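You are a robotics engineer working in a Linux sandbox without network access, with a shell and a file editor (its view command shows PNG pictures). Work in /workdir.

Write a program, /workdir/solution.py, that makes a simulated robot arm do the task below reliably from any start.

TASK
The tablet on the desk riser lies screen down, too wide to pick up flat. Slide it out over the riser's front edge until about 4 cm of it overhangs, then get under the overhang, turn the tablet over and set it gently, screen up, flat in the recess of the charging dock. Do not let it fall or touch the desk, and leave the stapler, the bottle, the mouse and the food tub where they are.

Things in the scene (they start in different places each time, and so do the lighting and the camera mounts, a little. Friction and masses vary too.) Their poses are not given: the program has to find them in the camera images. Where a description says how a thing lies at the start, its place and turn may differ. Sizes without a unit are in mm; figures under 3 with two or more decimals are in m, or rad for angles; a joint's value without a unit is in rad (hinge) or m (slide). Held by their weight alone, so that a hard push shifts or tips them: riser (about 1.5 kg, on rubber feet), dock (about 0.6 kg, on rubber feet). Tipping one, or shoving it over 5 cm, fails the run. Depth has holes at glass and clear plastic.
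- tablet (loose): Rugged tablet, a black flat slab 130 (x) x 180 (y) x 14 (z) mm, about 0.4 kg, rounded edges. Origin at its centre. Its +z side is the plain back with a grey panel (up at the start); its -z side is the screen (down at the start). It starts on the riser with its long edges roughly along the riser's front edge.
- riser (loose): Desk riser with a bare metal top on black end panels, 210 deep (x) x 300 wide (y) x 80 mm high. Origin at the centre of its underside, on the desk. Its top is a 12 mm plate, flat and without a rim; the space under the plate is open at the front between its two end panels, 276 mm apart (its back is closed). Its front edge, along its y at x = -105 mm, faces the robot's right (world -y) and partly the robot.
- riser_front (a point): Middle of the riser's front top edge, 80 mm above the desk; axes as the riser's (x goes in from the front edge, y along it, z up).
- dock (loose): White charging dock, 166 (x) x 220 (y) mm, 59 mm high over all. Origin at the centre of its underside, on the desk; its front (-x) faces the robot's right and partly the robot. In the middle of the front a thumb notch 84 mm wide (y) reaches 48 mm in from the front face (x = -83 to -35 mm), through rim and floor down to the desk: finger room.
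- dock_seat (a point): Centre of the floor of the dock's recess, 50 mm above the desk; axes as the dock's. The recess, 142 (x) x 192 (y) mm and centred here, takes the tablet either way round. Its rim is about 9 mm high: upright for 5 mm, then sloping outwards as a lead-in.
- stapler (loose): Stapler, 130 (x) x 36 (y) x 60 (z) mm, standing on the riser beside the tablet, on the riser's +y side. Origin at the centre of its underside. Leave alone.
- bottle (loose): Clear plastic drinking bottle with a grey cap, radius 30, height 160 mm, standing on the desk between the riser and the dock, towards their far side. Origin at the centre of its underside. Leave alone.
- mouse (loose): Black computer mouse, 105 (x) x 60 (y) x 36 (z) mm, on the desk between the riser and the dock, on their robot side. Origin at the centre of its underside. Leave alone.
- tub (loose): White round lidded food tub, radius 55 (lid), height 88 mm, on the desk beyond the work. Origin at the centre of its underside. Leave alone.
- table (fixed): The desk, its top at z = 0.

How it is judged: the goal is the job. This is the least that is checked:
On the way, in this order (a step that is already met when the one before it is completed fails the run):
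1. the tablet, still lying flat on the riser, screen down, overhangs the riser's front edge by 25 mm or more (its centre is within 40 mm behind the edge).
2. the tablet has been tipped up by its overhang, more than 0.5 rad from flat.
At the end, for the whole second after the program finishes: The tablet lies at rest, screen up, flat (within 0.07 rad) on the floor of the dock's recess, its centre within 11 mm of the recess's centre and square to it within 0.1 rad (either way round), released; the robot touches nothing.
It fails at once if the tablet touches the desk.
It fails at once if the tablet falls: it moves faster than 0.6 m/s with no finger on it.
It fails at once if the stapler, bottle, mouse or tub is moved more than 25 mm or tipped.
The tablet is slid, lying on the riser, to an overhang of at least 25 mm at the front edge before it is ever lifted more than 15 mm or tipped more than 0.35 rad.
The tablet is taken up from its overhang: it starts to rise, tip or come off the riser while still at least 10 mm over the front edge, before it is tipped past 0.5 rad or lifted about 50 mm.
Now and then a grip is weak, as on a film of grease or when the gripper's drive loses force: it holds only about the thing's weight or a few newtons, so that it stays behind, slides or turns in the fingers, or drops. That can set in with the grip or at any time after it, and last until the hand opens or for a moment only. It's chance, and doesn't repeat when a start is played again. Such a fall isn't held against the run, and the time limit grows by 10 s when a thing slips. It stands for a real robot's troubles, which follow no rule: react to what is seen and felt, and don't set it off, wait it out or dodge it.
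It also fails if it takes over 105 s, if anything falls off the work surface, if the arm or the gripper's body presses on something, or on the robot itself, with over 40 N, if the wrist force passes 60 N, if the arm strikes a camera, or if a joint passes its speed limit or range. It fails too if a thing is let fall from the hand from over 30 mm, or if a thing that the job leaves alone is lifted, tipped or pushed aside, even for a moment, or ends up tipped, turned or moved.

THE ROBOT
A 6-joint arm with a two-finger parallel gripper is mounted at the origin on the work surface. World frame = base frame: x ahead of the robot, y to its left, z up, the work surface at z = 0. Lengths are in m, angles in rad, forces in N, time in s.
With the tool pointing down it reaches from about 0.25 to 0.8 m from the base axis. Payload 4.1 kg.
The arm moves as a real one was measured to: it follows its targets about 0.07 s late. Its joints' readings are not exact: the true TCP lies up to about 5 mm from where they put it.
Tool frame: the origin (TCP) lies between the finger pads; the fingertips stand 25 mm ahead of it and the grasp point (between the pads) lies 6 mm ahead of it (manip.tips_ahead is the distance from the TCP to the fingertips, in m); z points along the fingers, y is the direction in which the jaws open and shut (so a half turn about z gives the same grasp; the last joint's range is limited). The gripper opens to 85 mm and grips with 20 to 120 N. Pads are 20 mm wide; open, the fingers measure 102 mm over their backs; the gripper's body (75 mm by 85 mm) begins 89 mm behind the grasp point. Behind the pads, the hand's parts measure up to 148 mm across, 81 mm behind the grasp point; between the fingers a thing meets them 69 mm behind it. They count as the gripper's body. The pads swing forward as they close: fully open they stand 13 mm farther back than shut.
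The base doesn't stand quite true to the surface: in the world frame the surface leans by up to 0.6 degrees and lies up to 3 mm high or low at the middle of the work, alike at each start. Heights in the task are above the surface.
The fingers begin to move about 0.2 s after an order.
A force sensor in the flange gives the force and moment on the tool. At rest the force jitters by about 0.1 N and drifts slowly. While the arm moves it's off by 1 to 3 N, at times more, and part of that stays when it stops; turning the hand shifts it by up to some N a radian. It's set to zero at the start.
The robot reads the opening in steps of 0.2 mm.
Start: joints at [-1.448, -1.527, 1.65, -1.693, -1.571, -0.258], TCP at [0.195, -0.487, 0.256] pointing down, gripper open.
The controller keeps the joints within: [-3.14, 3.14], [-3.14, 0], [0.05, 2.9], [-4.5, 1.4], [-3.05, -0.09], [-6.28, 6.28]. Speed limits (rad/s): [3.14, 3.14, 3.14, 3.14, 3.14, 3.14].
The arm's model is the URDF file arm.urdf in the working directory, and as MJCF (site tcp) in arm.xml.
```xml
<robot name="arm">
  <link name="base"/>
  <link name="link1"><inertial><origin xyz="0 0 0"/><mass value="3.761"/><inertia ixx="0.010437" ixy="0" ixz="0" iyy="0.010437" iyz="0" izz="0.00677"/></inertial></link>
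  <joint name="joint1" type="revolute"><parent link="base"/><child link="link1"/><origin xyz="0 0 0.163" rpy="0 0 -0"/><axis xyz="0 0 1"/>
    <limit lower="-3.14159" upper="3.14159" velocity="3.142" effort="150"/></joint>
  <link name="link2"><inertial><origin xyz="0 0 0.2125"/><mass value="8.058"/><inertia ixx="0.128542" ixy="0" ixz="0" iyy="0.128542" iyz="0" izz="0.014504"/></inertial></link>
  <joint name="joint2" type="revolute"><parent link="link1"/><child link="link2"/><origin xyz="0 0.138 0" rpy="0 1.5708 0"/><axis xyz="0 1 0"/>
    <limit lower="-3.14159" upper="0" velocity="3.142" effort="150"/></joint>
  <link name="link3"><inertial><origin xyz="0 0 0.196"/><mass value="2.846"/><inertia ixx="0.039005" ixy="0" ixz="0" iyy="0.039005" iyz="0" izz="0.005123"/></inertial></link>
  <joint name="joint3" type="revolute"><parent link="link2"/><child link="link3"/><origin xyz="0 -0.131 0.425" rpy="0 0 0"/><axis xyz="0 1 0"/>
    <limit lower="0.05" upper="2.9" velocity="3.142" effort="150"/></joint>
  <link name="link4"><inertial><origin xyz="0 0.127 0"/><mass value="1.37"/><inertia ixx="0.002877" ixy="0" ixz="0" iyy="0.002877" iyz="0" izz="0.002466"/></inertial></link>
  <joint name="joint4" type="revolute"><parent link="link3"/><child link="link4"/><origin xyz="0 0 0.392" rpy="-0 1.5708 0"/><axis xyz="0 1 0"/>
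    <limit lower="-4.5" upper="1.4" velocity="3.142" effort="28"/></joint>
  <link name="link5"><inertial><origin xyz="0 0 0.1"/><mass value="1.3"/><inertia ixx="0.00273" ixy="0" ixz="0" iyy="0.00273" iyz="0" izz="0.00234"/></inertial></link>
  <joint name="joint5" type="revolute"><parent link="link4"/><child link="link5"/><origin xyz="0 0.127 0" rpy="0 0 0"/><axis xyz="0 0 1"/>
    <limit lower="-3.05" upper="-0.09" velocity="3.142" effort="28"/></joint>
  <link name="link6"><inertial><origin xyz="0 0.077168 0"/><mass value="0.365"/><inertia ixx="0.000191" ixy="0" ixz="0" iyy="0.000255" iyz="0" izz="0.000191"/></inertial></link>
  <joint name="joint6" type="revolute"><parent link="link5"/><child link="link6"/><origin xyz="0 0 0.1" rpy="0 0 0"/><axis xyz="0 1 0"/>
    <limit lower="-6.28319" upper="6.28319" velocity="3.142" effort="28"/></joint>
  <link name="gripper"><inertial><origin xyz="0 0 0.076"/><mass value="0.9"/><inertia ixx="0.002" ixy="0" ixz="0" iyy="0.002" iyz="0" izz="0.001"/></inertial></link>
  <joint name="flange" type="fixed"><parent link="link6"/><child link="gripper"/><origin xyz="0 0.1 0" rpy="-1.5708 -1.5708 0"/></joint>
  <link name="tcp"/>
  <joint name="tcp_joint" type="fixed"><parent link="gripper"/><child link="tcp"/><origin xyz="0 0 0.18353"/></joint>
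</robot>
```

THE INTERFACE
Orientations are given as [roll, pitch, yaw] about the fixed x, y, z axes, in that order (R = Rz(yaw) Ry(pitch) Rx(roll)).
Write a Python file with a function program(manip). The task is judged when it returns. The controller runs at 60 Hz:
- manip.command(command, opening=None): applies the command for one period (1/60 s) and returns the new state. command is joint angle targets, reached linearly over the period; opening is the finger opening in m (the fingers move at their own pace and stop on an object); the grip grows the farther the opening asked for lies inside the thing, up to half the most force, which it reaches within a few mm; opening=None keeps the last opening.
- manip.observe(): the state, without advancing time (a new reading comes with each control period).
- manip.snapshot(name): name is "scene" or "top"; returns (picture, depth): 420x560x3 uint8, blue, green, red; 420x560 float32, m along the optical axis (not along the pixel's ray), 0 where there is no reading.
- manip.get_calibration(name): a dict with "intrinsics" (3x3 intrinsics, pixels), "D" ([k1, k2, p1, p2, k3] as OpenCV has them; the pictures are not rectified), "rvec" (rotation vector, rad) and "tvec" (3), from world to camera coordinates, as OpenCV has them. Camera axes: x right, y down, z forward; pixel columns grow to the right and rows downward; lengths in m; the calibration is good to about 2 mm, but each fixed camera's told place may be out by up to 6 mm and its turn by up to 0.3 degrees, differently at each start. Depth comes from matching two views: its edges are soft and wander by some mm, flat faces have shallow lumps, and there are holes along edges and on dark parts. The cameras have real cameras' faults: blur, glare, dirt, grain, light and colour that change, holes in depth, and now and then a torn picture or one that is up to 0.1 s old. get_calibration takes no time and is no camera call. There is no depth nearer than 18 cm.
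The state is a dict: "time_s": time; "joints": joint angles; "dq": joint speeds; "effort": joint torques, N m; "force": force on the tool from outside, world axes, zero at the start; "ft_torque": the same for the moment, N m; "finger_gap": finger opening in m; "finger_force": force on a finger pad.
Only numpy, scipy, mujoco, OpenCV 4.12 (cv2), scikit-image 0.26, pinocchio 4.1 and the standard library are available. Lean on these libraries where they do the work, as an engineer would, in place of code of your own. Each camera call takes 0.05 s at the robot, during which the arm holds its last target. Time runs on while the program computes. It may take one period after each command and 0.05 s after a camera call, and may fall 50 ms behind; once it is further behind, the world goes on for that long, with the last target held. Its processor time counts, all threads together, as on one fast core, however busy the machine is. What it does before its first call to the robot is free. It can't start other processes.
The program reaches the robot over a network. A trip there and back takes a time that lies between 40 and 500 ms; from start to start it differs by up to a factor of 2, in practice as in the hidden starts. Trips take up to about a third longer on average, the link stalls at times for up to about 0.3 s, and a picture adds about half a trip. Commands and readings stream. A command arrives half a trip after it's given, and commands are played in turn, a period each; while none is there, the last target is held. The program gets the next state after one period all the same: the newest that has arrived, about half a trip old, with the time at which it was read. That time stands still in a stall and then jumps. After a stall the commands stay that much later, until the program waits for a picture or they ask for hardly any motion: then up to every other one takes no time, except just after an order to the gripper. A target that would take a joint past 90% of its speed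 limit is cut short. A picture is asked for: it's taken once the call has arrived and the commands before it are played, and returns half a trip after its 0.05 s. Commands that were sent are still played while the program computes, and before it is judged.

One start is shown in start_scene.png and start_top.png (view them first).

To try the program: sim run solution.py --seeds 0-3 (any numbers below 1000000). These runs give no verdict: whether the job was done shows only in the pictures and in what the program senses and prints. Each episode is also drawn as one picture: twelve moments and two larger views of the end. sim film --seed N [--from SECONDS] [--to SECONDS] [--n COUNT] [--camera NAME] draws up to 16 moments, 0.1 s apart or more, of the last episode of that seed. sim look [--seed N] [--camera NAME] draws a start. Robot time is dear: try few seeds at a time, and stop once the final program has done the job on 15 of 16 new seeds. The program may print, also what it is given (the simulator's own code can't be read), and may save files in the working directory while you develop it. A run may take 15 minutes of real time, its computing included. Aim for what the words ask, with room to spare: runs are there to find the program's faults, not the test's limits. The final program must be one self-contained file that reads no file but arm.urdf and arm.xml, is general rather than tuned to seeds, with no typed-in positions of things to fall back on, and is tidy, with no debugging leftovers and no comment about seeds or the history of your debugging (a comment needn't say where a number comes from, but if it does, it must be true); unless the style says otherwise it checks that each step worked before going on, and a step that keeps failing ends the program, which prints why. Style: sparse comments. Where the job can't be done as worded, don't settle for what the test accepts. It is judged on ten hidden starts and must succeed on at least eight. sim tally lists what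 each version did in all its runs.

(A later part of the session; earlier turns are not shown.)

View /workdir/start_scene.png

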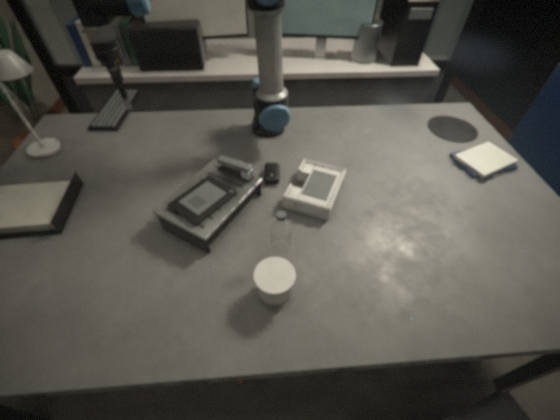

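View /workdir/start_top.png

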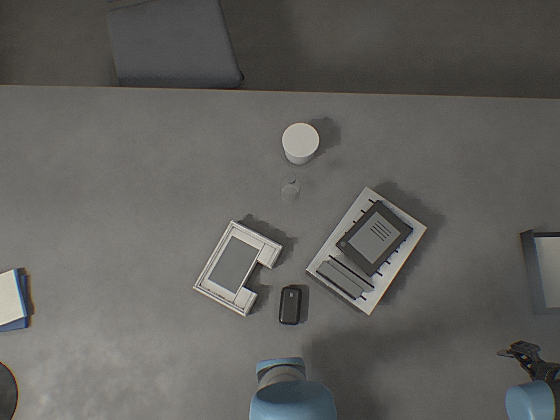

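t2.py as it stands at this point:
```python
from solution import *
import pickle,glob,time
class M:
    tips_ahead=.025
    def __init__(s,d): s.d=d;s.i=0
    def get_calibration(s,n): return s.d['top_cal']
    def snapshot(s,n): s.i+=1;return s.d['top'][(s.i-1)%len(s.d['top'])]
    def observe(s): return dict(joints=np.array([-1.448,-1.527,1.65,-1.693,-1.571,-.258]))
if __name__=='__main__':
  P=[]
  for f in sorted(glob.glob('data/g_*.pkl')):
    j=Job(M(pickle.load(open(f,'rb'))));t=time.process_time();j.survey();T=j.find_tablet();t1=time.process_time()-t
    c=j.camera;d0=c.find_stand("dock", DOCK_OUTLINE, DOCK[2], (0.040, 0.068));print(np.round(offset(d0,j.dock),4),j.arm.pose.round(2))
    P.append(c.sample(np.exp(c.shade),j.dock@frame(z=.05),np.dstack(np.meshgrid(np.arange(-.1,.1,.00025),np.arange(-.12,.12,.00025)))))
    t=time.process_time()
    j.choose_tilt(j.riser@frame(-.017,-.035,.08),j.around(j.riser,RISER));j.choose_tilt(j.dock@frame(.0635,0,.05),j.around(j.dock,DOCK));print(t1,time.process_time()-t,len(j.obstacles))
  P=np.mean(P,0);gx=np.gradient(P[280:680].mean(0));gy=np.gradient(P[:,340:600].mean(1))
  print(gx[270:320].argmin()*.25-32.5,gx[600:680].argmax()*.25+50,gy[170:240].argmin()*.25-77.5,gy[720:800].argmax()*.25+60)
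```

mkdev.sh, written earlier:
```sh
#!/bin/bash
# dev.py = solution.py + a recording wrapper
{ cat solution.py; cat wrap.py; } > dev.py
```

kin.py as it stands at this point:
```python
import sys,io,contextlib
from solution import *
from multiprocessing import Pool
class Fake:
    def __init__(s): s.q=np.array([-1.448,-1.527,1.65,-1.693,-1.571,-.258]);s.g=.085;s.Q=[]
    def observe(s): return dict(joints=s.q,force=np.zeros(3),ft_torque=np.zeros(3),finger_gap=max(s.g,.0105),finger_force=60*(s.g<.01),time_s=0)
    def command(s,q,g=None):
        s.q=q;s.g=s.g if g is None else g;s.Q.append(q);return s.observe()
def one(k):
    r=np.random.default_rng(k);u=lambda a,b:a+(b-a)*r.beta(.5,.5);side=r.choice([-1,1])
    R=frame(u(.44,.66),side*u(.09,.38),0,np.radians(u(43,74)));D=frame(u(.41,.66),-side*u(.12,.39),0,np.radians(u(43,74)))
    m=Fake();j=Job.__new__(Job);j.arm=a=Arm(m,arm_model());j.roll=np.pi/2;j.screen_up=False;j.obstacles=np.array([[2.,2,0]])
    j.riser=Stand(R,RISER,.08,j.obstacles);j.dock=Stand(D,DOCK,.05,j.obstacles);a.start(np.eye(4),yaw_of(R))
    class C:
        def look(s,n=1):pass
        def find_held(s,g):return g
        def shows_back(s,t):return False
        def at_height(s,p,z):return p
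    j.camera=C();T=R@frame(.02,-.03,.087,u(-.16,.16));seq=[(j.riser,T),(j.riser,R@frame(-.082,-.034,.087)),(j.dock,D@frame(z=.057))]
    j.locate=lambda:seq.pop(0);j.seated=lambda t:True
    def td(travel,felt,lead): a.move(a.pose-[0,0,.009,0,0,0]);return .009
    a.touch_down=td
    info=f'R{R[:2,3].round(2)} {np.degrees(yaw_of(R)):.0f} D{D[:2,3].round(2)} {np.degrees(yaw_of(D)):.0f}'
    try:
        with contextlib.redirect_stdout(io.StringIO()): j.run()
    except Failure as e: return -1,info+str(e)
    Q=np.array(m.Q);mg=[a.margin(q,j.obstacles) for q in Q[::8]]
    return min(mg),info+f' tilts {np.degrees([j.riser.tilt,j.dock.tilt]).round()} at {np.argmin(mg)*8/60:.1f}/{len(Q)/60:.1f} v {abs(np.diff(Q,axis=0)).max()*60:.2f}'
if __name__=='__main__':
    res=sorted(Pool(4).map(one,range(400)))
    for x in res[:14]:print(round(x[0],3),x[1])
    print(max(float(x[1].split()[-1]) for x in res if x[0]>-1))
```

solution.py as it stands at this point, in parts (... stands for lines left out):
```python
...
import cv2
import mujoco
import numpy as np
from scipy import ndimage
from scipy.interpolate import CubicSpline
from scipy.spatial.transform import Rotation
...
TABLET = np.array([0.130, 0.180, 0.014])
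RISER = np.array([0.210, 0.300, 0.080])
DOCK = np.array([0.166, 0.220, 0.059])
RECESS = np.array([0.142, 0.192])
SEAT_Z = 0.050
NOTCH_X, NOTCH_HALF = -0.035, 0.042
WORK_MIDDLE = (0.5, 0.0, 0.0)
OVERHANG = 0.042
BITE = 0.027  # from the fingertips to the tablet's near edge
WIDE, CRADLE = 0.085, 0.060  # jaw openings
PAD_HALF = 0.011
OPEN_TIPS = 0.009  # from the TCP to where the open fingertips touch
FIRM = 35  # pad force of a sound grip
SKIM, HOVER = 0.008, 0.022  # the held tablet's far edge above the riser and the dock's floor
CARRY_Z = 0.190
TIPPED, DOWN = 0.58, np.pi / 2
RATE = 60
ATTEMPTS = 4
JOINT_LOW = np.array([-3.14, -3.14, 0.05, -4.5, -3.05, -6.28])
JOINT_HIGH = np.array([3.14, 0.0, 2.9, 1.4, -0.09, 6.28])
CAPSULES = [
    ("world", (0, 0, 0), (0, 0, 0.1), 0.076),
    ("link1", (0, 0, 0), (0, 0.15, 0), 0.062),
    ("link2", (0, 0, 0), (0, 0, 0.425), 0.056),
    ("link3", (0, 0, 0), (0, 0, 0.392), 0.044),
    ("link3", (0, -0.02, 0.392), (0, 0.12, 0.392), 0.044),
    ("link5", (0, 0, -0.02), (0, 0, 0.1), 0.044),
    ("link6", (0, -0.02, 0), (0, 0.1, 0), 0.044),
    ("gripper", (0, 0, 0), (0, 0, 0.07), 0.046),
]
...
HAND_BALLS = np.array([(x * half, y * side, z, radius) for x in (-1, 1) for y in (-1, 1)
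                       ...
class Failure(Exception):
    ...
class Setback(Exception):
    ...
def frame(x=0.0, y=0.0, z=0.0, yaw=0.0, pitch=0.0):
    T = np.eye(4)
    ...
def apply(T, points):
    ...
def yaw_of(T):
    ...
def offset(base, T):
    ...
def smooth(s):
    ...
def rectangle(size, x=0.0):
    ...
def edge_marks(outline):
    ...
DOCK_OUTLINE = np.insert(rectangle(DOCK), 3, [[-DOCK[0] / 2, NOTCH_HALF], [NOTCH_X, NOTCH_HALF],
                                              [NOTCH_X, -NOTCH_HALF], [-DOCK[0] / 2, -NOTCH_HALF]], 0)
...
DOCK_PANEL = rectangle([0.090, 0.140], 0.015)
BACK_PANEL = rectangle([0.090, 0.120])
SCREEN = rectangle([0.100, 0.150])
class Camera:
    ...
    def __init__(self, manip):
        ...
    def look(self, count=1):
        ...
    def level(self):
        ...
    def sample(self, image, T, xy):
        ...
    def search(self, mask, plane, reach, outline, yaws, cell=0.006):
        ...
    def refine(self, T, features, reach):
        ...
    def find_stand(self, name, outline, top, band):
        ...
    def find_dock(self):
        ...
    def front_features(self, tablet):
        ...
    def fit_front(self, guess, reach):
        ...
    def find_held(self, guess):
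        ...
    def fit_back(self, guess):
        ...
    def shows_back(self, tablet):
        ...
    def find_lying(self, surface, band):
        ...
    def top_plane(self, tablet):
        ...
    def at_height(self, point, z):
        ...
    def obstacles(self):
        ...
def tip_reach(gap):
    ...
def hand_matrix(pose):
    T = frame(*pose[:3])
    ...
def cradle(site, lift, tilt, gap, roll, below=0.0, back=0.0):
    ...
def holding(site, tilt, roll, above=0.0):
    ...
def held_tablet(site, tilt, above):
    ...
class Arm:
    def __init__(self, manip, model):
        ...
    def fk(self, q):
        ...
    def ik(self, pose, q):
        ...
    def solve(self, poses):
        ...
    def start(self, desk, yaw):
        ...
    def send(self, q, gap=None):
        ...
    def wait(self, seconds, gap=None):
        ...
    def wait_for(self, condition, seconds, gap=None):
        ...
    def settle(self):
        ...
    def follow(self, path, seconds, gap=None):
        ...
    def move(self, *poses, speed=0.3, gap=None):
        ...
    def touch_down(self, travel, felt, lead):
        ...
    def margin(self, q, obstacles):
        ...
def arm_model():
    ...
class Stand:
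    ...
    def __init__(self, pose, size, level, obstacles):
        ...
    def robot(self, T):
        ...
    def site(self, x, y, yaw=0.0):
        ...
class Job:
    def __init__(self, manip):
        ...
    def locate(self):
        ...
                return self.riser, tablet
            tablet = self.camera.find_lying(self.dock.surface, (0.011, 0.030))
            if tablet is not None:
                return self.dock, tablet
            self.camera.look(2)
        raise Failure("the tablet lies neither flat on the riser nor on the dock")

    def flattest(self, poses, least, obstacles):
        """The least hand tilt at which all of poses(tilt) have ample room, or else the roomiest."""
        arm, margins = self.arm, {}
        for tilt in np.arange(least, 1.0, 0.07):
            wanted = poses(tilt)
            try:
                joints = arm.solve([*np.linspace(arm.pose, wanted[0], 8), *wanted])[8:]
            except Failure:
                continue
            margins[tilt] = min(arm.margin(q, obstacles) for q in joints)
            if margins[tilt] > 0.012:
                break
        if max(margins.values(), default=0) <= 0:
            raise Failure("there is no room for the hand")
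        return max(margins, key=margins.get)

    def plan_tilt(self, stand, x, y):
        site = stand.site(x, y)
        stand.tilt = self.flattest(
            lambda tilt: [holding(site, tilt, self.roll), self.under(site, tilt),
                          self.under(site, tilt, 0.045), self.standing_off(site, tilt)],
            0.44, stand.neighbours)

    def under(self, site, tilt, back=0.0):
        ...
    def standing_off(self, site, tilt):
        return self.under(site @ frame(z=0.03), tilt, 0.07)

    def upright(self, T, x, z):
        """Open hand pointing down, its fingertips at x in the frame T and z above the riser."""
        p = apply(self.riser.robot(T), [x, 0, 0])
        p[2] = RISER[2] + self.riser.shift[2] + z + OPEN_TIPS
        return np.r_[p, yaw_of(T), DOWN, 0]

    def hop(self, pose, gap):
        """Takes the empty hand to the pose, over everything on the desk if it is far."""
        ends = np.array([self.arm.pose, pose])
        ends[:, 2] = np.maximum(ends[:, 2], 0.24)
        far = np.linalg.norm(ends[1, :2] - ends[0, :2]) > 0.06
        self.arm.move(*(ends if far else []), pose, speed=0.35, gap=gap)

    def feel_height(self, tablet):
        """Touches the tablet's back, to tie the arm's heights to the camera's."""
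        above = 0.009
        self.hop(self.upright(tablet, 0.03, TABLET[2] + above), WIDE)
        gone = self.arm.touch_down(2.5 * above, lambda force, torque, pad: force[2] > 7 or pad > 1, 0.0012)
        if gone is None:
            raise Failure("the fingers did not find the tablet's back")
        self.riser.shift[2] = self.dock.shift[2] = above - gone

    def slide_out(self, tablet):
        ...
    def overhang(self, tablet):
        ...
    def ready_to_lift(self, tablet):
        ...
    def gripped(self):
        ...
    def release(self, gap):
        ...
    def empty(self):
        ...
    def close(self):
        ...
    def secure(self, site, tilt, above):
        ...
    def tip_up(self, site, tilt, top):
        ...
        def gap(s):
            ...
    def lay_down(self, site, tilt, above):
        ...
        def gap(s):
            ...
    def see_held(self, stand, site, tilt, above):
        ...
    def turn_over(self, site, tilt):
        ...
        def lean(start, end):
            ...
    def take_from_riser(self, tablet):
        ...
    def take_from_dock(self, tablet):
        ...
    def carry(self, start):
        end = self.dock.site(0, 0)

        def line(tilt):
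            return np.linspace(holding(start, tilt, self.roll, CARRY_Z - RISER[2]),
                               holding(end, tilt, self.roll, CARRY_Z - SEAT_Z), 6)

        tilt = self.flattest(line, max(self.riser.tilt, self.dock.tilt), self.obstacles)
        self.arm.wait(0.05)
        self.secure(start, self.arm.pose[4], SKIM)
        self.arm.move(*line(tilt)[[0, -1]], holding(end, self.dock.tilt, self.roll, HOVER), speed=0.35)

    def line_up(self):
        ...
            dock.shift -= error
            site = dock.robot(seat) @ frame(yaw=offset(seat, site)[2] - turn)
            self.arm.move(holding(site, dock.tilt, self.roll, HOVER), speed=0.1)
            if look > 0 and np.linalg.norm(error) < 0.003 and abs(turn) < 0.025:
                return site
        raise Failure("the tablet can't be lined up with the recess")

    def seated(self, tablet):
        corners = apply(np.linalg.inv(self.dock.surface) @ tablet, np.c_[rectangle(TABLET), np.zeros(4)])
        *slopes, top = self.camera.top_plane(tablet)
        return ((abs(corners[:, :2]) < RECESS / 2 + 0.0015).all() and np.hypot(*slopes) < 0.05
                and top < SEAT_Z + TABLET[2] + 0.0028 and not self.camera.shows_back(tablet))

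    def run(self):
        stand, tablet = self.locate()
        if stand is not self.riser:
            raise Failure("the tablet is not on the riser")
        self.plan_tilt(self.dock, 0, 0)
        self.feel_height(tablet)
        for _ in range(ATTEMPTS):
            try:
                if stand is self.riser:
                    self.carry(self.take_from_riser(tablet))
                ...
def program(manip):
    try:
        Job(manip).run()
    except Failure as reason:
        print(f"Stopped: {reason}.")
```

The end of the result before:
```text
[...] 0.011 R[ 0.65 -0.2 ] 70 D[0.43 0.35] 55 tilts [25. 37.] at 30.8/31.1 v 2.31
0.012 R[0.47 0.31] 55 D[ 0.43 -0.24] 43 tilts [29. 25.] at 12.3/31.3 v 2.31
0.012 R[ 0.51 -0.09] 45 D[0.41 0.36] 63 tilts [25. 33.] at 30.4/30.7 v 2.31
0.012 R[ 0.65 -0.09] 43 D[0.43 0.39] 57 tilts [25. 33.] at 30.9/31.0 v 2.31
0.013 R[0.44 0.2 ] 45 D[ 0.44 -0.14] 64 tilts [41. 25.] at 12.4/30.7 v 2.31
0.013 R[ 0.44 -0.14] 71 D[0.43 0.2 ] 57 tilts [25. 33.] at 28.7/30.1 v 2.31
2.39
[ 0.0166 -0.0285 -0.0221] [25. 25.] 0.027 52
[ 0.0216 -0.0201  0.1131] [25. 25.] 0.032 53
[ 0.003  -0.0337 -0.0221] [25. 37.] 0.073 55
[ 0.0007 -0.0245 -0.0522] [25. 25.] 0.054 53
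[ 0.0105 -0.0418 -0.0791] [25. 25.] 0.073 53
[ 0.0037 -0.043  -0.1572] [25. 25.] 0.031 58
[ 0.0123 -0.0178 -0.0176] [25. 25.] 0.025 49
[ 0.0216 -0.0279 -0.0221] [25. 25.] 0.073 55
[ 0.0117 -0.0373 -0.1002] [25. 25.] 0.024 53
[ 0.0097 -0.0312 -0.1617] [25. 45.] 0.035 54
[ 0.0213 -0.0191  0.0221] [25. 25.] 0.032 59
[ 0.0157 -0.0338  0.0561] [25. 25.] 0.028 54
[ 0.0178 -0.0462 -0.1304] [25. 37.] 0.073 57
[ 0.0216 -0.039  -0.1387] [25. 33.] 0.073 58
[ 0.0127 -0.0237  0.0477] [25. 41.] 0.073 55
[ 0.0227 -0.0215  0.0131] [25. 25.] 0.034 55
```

```bash
cd /workdir; cat > k3.py <<'E'
from kin import *
import traceback
o=Job.flattest
def f(self,poses,least,ob):
    try:return o(self,poses,least,ob)
    except Failure:
        out=[]
        for t in np.arange(.2,1.6,.2):
            w=poses(t)
            try: out.append((round(t,1),self.arm.solve([*np.linspace(self.arm.pose,w[0],8),*w])[8:,2].round(2).tolist()))
            except Failure: out.append((round(t,1),None))
        print(sys._getframe(1).f_code.co_name,self.arm.q.round(2),[(float(a),b and min(b)) for a,b in out],file=sys.stderr);raise
Job.flattest=f
for r in Pool(4).map(one,range(400)):
    if r[0]<0:print(r)
E
OMP_NUM_THREADS=1 python3 k3.py
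```

```text
(-1, 'R[ 0.66 -0.36] 62 D[0.42 0.35] 43there is no room for the hand')
(-1, 'R[ 0.62 -0.34] 72 D[0.62 0.22] 74there is no room for the hand')
(-1, 'R[ 0.64 -0.38] 74 D[0.56 0.37] 70there is no room for the hand')
(-1, 'R[0.49 0.18] 44 D[ 0.65 -0.39] 72there is no room for the hand')
(-1, 'R[ 0.65 -0.35] 74 D[0.6  0.27] 69there is no room for the hand')
(-1, 'R[ 0.66 -0.38] 73 D[0.48 0.14] 67there is no room for the hand')
(-1, 'R[ 0.6  -0.37] 73 D[0.56 0.27] 43there is no room for the hand')
(-1, 'R[ 0.58 -0.38] 74 D[0.58 0.13] 72there is no room for the hand')
carry [-1.02 -0.61  0.54 -1.04 -0.92 -0.69] [(0.2, None), (0.4, None), (0.6, None), (0.8, None), (1.0, None), (1.2, 0.24), (1.4, 0.34)]
carry [-0.87 -2.03  2.61 -2.03 -0.58 -0.14] [(0.2, None), (0.4, None), (0.6, None), (0.8, None), (1.0, 0.17), (1.2, 0.43), (1.4, 0.57)]
plan_tilt [-0.67 -0.96  1.08 -1.69 -1.57  1.22] [(0.2, None), (0.4, None), (0.6, None), (0.8, None), (1.0, 0.29), (1.2, 0.61), (1.4, 0.81)]
plan_tilt [-0.69 -0.86  0.91 -1.63 -1.57  1.16] [(0.2, None), (0.4, None), (0.6, None), (0.8, None), (1.0, None), (1.2, None), (1.4, 0.48)]
plan_tilt [-0.68 -0.83  0.86 -1.61 -1.57  1.19] [(0.2, None), (0.4, None), (0.6, None), (0.8, None), (1.0, None), (1.2, None), (1.4, 0.43)]
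plan_tilt [-0.66 -0.88  0.95 -1.64 -1.57  1.19] [(0.2, None), (0.4, None), (0.6, None), (0.8, None), (1.0, None), (1.2, 0.25), (1.4, 0.6)]
plan_tilt [-0.73 -0.98  1.12 -1.71 -1.57  1.14] [(0.2, None), (0.4, None), (0.6, None), (0.8, None), (1.0, None), (1.2, 0.53), (1.4, 0.79)]
plan_tilt [-0.75 -1.03  1.19 -1.73 -1.57  1.1 ] [(0.2, None), (0.4, None), (0.6, None), (0.8, None), (1.0, 0.05), (1.2, 0.6), (1.4, 0.84)]
```

```bash
cd /workdir; python3 - <<'E'
s=open('kin.py').read()
a=s.index("    R=frame(u(");b=s.index("    m=Fake()")
s=s[:a]+'''    U=r.uniform;pol=lambda sg:(lambda rr,az:frame(rr*np.cos(az),sg*rr*np.sin(az),0,np.radians(U(44,73))))(U(.47,.70),np.radians(U(12,42)));R=pol(side);D=pol(-side)
'''+s[b:]
open('kin2.py','w').write(s)
E
OMP_NUM_THREADS=1 python3 kin2.py
```

```text
-1 R[ 0.51 -0.44] 72 D[0.51 0.29] 53there is no room for the hand
-1 R[ 0.52 -0.43] 69 D[0.45 0.25] 51there is no room for the hand
0.008 R[0.4  0.34] 45 D[ 0.42 -0.34] 51 tilts [53. 25.] at 12.9/32.1 v 2.31
0.01 R[ 0.45 -0.35] 64 D[0.37 0.32] 66 tilts [25. 41.] at 29.7/30.7 v 2.31
0.012 R[0.42 0.38] 51 D[ 0.48 -0.39] 56 tilts [45. 25.] at 12.3/32.3 v 2.31
0.012 R[ 0.64 -0.22] 55 D[0.51 0.25] 49 tilts [25. 29.] at 30.5/30.8 v 2.31
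0.013 R[0.42 0.31] 50 D[ 0.54 -0.16] 57 tilts [49. 25.] at 12.8/31.5 v 2.32
0.013 R[ 0.53 -0.23] 49 D[0.4  0.29] 67 tilts [25. 29.] at 29.3/30.5 v 2.31
0.013 R[ 0.45 -0.19] 54 D[0.38 0.29] 45 tilts [25. 53.] at 29.6/30.5 v 2.31
0.013 R[ 0.5  -0.32] 63 D[0.53 0.28] 44 tilts [25. 25.] at 32.4/32.5 v 2.31
0.013 R[0.36 0.32] 62 D[ 0.45 -0.27] 59 tilts [41. 25.] at 12.8/31.7 v 2.31
0.014 R[0.44 0.39] 46 D[ 0.56 -0.24] 67 tilts [45. 25.] at 12.1/32.2 v 2.31
0.014 R[0.48 0.35] 46 D[ 0.54 -0.34] 65 tilts [41. 25.] at 11.7/31.9 v 2.31
0.014 R[0.44 0.29] 56 D[ 0.64 -0.23] 54 tilts [33. 25.] at 12.7/31.4 v 2.31
2.42
```

```bash
cd /workdir; rm -f claim_*; time sim run solution.py --seeds 100-107 | grep -v drawn
```

```text
seed 100: ran (50.93 s, 1.9 s of it while the program computed)
  peaks (forces smoothed over 0.04 s; joint_speed as a share of its limit): {'wrist_N': 11.42, 'joint_speed': 0.73}
  printed:
    The tablet overhangs by 48 mm.
    Done: the tablet lies screen up in the dock, 0.3 mm and 0.002 rad from true.
seed 101: ran (45.16 s, 1.75 s of it while the program computed)
  peaks (forces smoothed over 0.04 s; joint_speed as a share of its limit): {'wrist_N': 15.41, 'joint_speed': 0.73}
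  printed:
    The tablet overhangs by 41 mm.
    Done: the tablet lies screen up in the dock, 0.8 mm and 0.002 rad from true.
seed 102: ran (73.38 s, 2.0 s of it while the program computed)
  peaks (forces smoothed over 0.04 s; joint_speed as a share of its limit): {'wrist_N': 11.31, 'joint_speed': 0.73}
  printed:
    The tablet overhangs by 42 mm.
    The tablet is not seated: taking it up again.
    Done: the tablet lies screen up in the dock, 2.9 mm and 0.001 rad from true.
seed 103: ran (18.6 s, 0.53 s of it while the program computed)
  peaks (forces smoothed over 0.04 s; joint_speed as a share of its limit): {'wrist_N': 11.06, 'joint_speed': 0.55}
  printed:
    Stopped: a pose is out of the arm's reach.
seed 104: ran (47.18 s, 1.32 s of it while the program computed)
  peaks (forces smoothed over 0.04 s; joint_speed as a share of its limit): {'wrist_N': 10.77, 'joint_speed': 0.73}
  printed:
    The tablet overhangs by 43 mm.
    Done: the tablet lies screen up in the dock, 0.2 mm and 0.006 rad from true.
seed 105: ran (54.03 s, 1.05 s of it while the program computed)
  peaks (forces smoothed over 0.04 s; joint_speed as a share of its limit): {'wrist_N': 10.28, 'joint_speed': 0.73}
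  printed:
    The tablet overhangs by 42 mm.
    Done: the tablet lies screen up in the dock, 1.1 mm and 0.012 rad from true.
seed 106: ran (46.99 s, 1.23 s of it while the program computed)
  peaks (forces smoothed over 0.04 s; joint_speed as a share of its limit): {'wrist_N': 11.4, 'joint_speed': 0.73}
  printed:
    The tablet overhangs by 44 mm.
    Done: the tablet lies screen up in the dock, 1.0 mm and 0.001 rad from true.
seed 107: ran (51.67 s, 1.23 s of it while the program computed)
  peaks (forces smoothed over 0.04 s; joint_speed as a share of its limit): {'wrist_N': 11.29, 'joint_speed': 0.73}
  printed:
    The tablet overhangs by 45 mm.
    Done: the tablet lies screen up in the dock, 2.0 mm and 0.013 rad from true.
8 run

real	5m18.953s
user	0m0.051s
sys	0m0.021s
```

```bash
cd /workdir; cp pics/film_*_103.png a.png; cp pics/film_*_102.png b.png; ./mkdev.sh; sed -i 's/^        print(f"Stopped: {reason}.")/        import traceback;traceback.print_exc()/' dev.py; rm logs/*; sim run dev.py --seeds 102-103 | grep -v drawn
```

View /workdir/a.png

View /workdir/b.png

```text
seed 102: ran (73.68 s, 2.08 s of it while the program computed)
  peaks (forces smoothed over 0.04 s; joint_speed as a share of its limit): {'wrist_N': 14.2, 'joint_speed': 0.73}
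  printed:
      locate ('riser', [5.4, -42.2, 86.2], [0.99, 0.99], [-19.8, 17.6, 94.2])
      flattest 25
      touch_down 11.6
      flattest 25
      locate ('riser', [-75.3, -43.2, 16.4], [0.99, 0.99], [19.5, 4.1, 94.4])
      flattest 25
      locate ('riser', [-82.2, -43.2, 13.8], [0.99, 0.99], [22.1, 5.3, 94.2])
    The tablet overhangs by 42 mm.
      see_held ([0.75, 0.92], [1.5, -1.5, 15.4], 't', 36.8583)
      flattest 25
      see_held ([0.82, 0.86], [8.9, -5.2, 12.3], 't', 39.7917)
      see_held ([0.76, 0.8], [0.1, -1.0, 12.3], 't', 41.3333)
      touch_down 14.1
      locate ('dock', [11.7, -1.3, 1.4], [0.37, 0.39], [-9.0, -8.4, 64.6])
    The tablet is not seated: taking it up again.
      see_held ([0.77, 0.82], [0.1, 2.7, 5.8], 't', 60.1583)
      see_held ([0.75, 0.8], [-0.1, -0.4, 6.2], 't', 61.4417)
      touch_down 8.0
      locate ('dock', [-1.5, -2.4, 1.4], [0.37, 0.42], [-2.9, -8.1, 64.9])
    Done: the tablet lies screen up in the dock, 2.8 mm and 0.001 rad from true.
    logs/1799220404177157191.pkl
seed 103: ran (18.39 s, 0.52 s of it while the program computed)
  peaks (forces smoothed over 0.04 s; joint_speed as a share of its limit): {'wrist_N': 10.31, 'joint_speed': 0.55}
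  printed:
    Traceback (most recent call last):
      File "/workdir/dev.py", line 787, in program
        Job(manip).run()
        ~~~~~~~~~~~~~~^^
      File "/workdir/dev.py", line 769, in run
        self.carry(self.take_from_riser(tablet))
                   ~~~~~~~~~~~~~~~~~~~~^^^^^^^^
      File "/workdir/dev.py", line 690, in take_from_riser
        tablet = self.slide_out(tablet)
      File "/workdir/dev.py", line 559, in slide_out
        self.hop(self.upright(tablet, 0.03, high), WIDE)
        ~~~~~~~~^^^^^^^^^^^^^^^^^^^^^^^^^^^^^^^^^^^^^^^^
      File "/workdir/dev.py", line 539, in hop
        self.arm.move(*(ends if far else []), pose, speed=0.35, gap=gap)
        ~~~~~~~~~~~~~^^^^^^^^^^^^^^^^^^^^^^^^^^^^^^^^^^^^^^^^^^^^^^^^^^^
      File "/workdir/dev.py", line 393, in move
        self.follow(lambda s: start + smooth((s * total - starts) / spans) @ legs, total,
        ~~~~~~~~~~~^^^^^^^^^^^^^^^^^^^^^^^^^^^^^^^^^^^^^^^^^^^^^^^^^^^^^^^^^^^^^^^^^^^^^^
      File "/workdir/dev.py", line 368, in follow
        joints = self.solve([path(s) for s in knots])
      File "/workdir/dev.py", line 337, in solve
        joints.append(self.ik(pose, joints[-1]))
                      ~~~~~~~^^^^^^^^^^^^^^^^^^
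      File "/workdir/dev.py", line 332, in ik
        raise Failure("a pose is out of the arm's reach")
    program.Failure: a pose is out of the arm's reach
      locate ('riser', [9.5, -32.6, -22.1], [1.0, 0.99], [0.6, -0.4, 94.5])
      flattest 25
      touch_down 10.5
      flattest 33
      locate ('riser', [-70.1, -34.7, 16.4], [0.99, 0.99], [-8.5, -12.4, 94.0])
    logs/1799220232783001191.pkl
2 run
```

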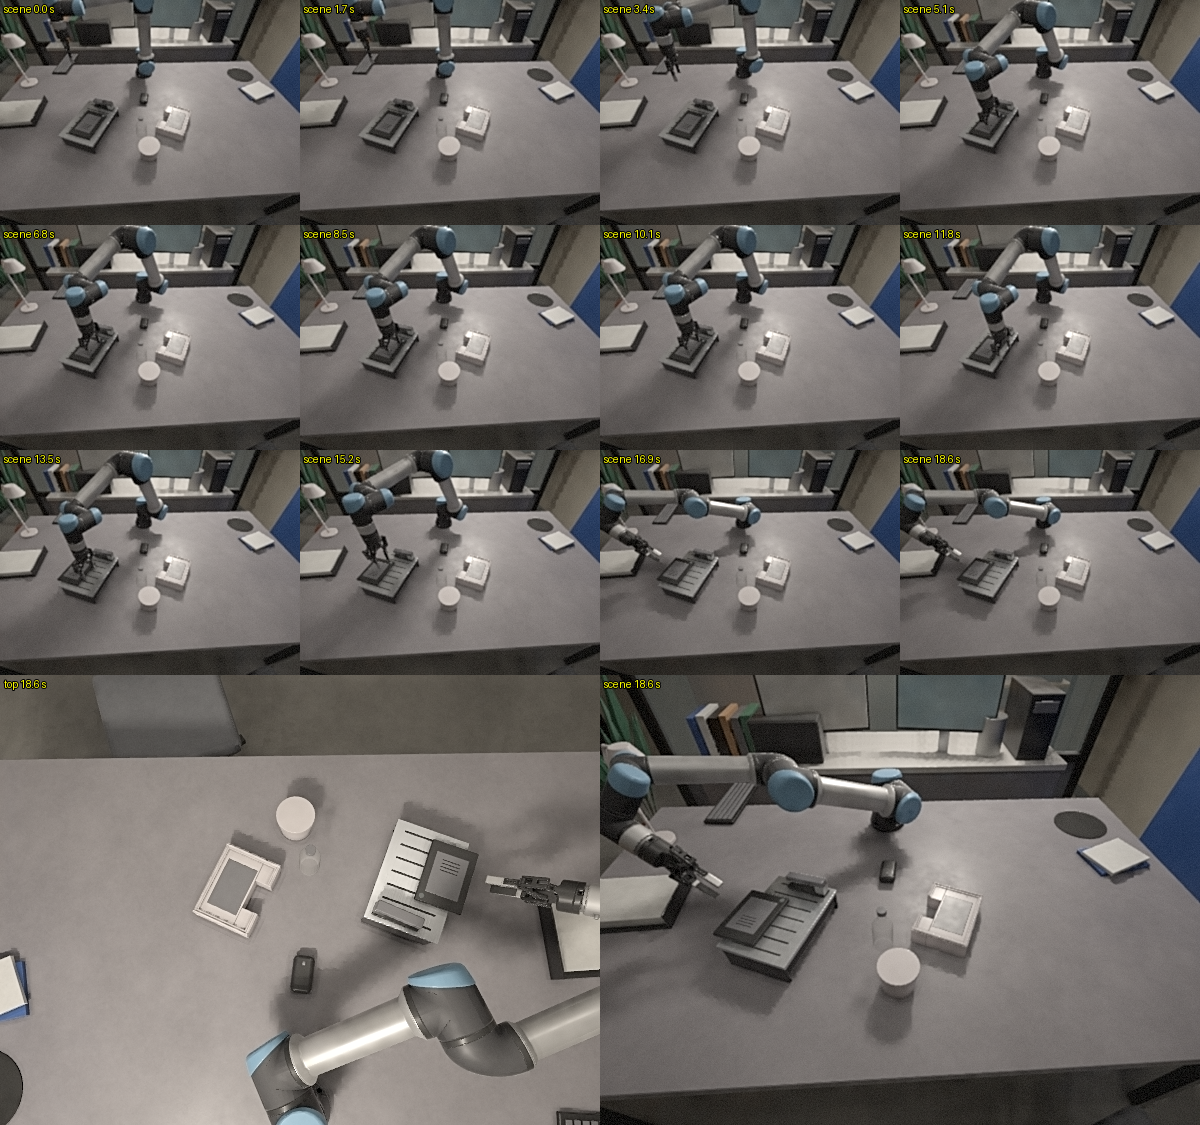

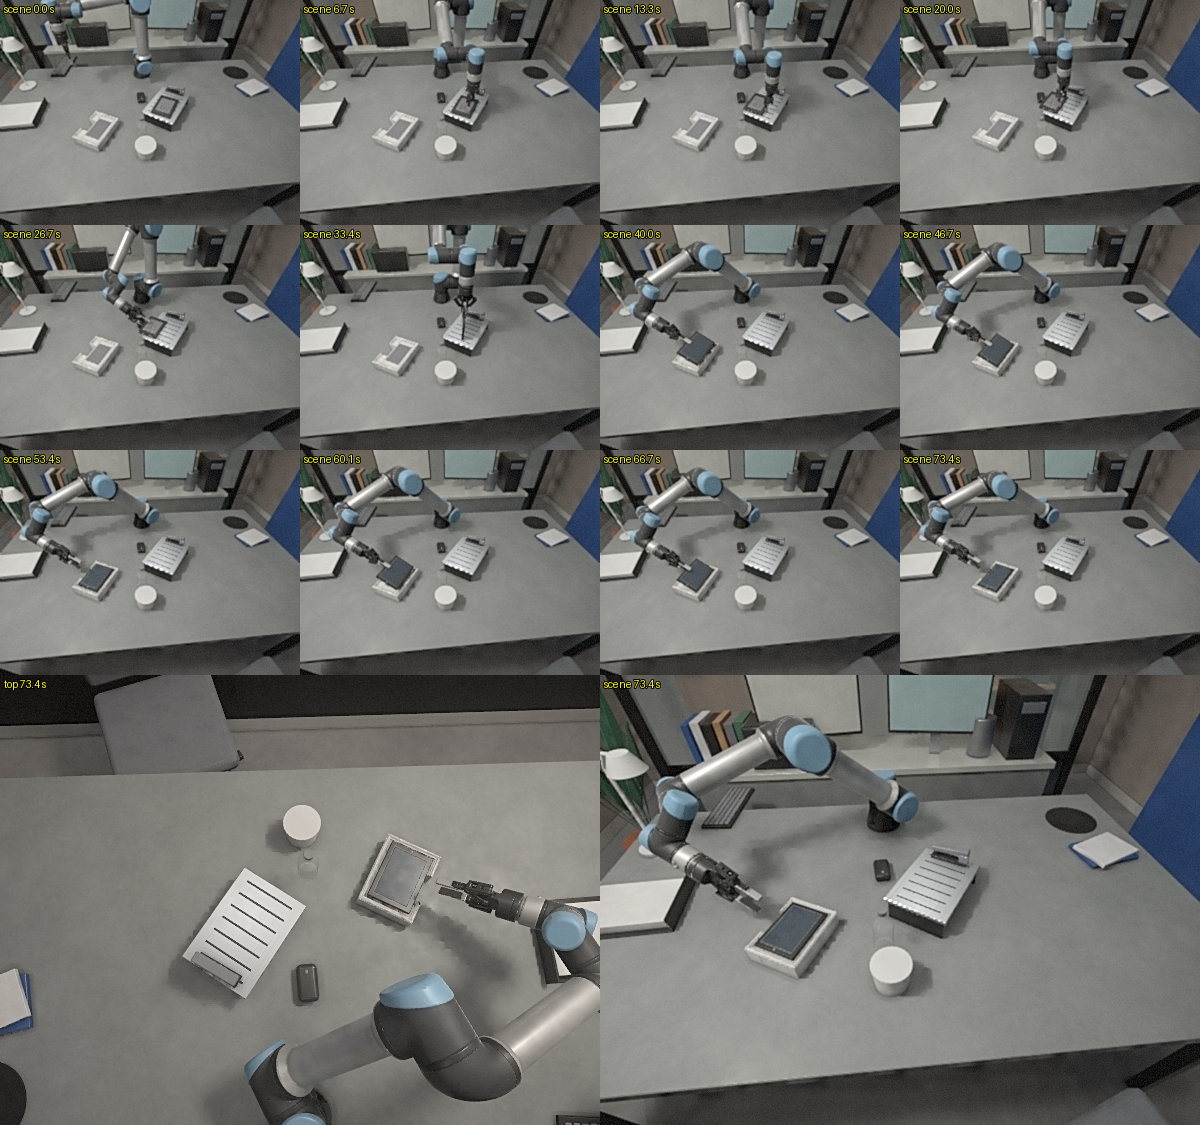

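```bash
cd /workdir; python3 pl.py logs/1799220404177157191.pkl 40 72; python3 - <<'E'
from t2 import *
for f in sorted(glob.glob('logs/*.pkl')):
    d=pickle.load(open(f,'rb'));j=Job(M(dict(top_cal=d['cal'],top=[(s[2][0],s[2][1].astype('f4')) for s in d['shots'][:3]])))
    print([np.round(offset(np.eye(4),s.surface),3) for s in(j.riser,j.dock)])
E
```

View /workdir/a.png

```text
[array([ 0.594, -0.313,  1.195]), array([0.584, 0.181, 1.132])]
[array([0.492, 0.147, 0.972]), array([ 0.639, -0.294,  1.084])]
```

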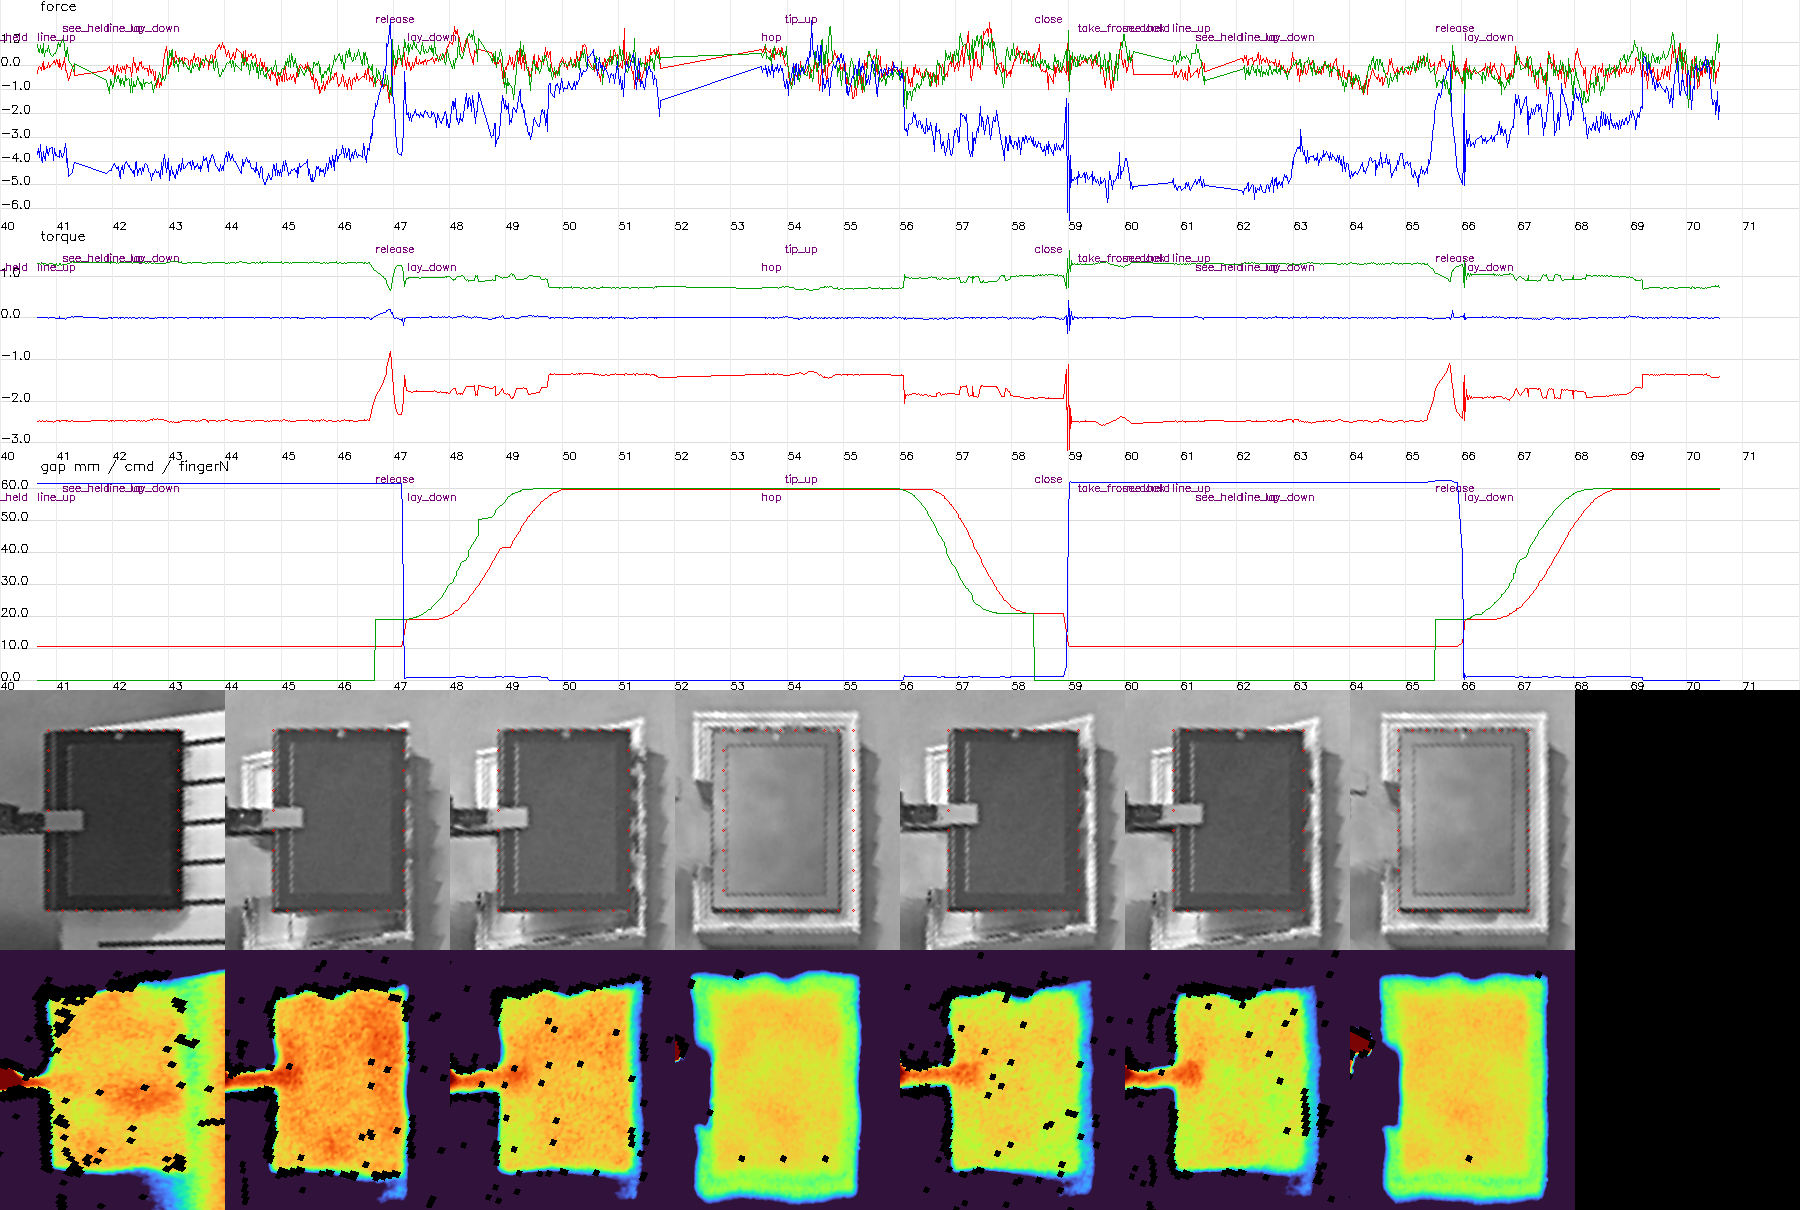

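```bash
cd /workdir; python3 - <<'E'
s=open('solution.py').read()
def rep(a,b):
    global s
    assert s.count(a)==1,(s.count(a),a);s=s.replace(a,b)
a=s.index("    def hop");b=s.index("    def feel_height")
s=s[:a]+'''    def hop(self, pose, gap):
        """Takes the empty hand to the pose; if that is far, pointing down and over everything."""
        def overhead(x, y, z, yaw, tilt, roll):
            ahead = 0.17 * np.cos(tilt)
            return np.array([x + ahead * np.cos(yaw), y + ahead * np.sin(yaw), max(z, 0.22), yaw, DOWN, roll])

        far = np.linalg.norm(pose[:2] - self.arm.pose[:2]) > 0.06
        via = [overhead(*self.arm.pose), overhead(*pose)] if far else []
        self.arm.move(*via, pose, speed=0.35, gap=gap)

'''+s[b:]
rep("frame(z=0.03), tilt, 0.07)","frame(z=0.03), tilt, 0.058)")
rep("np.arange(least, 1.0, 0.07)","np.arange(least, most, 0.07)")
rep("poses, least, obstacles)","poses, least, most, obstacles)")
rep("0.44, stand.neighbours","0.44, 1.0, stand.neighbours")
rep("self.dock.tilt), self.obstacles)","self.dock.tilt), DOWN, self.obstacles)")
a=s.index("    def seated");b=s.index("    def run")
s=s[:a]+'''    def seated(self, tablet):
        """A tablet caught on the rim stands out in depth, even where glare hides its outline."""
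        corners = apply(np.linalg.inv(self.dock.surface) @ tablet, np.c_[rectangle(TABLET), np.zeros(4)])
        outside = (abs(corners[:, :2]) - RECESS / 2).max()
        *slopes, top = self.camera.top_plane(tablet)
        slope, proud = np.hypot(*slopes), top - SEAT_Z - TABLET[2]
        inside = outside < 0.0015 and slope < 0.05 and proud < 0.0028
        sunk = outside < 0.012 and slope < 0.025 and proud < 0.0018
        return (inside or sunk) and not self.camera.shows_back(tablet)

'''+s[b:]
open('solution.py','w').write(s)
for n in('kin.py','kin2.py'):
    s=open(n).read()
    s=s.replace("seq=[(j.riser,T),","seq=[(j.riser,T),(j.riser,R@frame(-.07,-.034,.087)),").replace("(j.dock,D@frame(z=.057))]","(j.dock,D@frame(-.008,0,.057)),(j.dock,D@frame(z=.057))]").replace("j.seated=lambda t:True","j.seated=lambda t:not seq")
    if n=='kin.py': s=s.replace("u=lambda a,b:a+(b-a)*r.beta(.5,.5)","u=r.uniform")
    open(n,'w').write(s)
E
OMP_NUM_THREADS=1 python3 kin.py;OMP_NUM_THREADS=1 python3 kin2.py
```

```text
-1 R[ 0.63 -0.37] 72 D[0.54 0.28] 52there is no room for the hand
-1 R[ 0.64 -0.36] 70 D[0.46 0.28] 51there is no room for the hand
-1 R[0.51 0.13] 70 D[ 0.65 -0.35] 73a pose is out of the arm's reach
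0.004 R[ 0.55 -0.26] 44 D[0.45 0.37] 45 tilts [25. 33.] at 38.7/50.9 v 2.31
0.006 R[ 0.57 -0.12] 57 D[0.45 0.32] 43 tilts [25. 41.] at 38.1/49.9 v 2.31
0.008 R[ 0.56 -0.28] 64 D[0.49 0.35] 47 tilts [25. 25.] at 40.0/52.2 v 2.32
0.008 R[ 0.66 -0.38] 57 D[0.45 0.21] 50 tilts [41. 41.] at 39.1/50.2 v 2.31
0.009 R[ 0.45 -0.37] 59 D[0.44 0.34] 55 tilts [25. 37.] at 38.3/50.0 v 2.31
0.011 R[ 0.49 -0.38] 68 D[0.45 0.21] 46 tilts [37. 45.] at 38.4/49.6 v 2.32
0.012 R[ 0.56 -0.19] 55 D[0.49 0.17] 44 tilts [25. 37.] at 38.1/49.5 v 2.31
0.012 R[0.49 0.37] 44 D[ 0.49 -0.37] 51 tilts [41. 25.] at 18.4/51.2 v 2.32
0.013 R[ 0.6  -0.31] 61 D[0.44 0.19] 51 tilts [25. 41.] at 38.9/49.8 v 2.31
0.013 R[ 0.46 -0.17] 46 D[0.49 0.19] 51 tilts [25. 25.] at 38.1/49.4 v 2.32
0.014 R[ 0.64 -0.16] 55 D[0.51 0.25] 48 tilts [25. 29.] at 38.0/49.9 v 2.31
2.4
-1 R[ 0.51 -0.44] 72 D[0.51 0.29] 53there is no room for the hand
-1 R[ 0.52 -0.43] 69 D[0.45 0.25] 51there is no room for the hand
-1 R[0.52 0.15] 69 D[ 0.55 -0.42] 72a pose is out of the arm's reach
0.0 R[0.4  0.34] 45 D[ 0.42 -0.34] 51 tilts [53. 25.] at 19.3/51.1 v 2.31
0.003 R[ 0.59 -0.15] 48 D[0.44 0.4 ] 51 tilts [25. 25.] at 39.7/52.0 v 2.31
0.008 R[ 0.45 -0.35] 64 D[0.37 0.32] 66 tilts [25. 41.] at 38.8/49.9 v 2.31
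0.008 R[ 0.45 -0.19] 54 D[0.38 0.29] 45 tilts [25. 53.] at 38.4/49.7 v 2.31
0.009 R[ 0.53 -0.29] 53 D[0.48 0.36] 45 tilts [25. 25.] at 40.7/52.8 v 2.31
0.009 R[ 0.55 -0.27] 71 D[0.51 0.3 ] 46 tilts [25. 25.] at 39.5/51.6 v 2.32
0.01 R[ 0.64 -0.22] 55 D[0.51 0.25] 49 tilts [25. 29.] at 38.1/49.9 v 2.31
0.01 R[ 0.58 -0.16] 57 D[0.42 0.28] 44 tilts [25. 49.] at 38.3/49.9 v 2.31
0.01 R[ 0.41 -0.33] 63 D[0.43 0.34] 53 tilts [25. 41.] at 38.4/50.0 v 2.32
0.011 R[ 0.54 -0.25] 63 D[0.36 0.32] 44 tilts [25. 53.] at 38.7/50.1 v 2.31
0.011 R[ 0.53 -0.14] 51 D[0.43 0.33] 62 tilts [25. 33.] at 38.1/49.8 v 2.32
2.45
```

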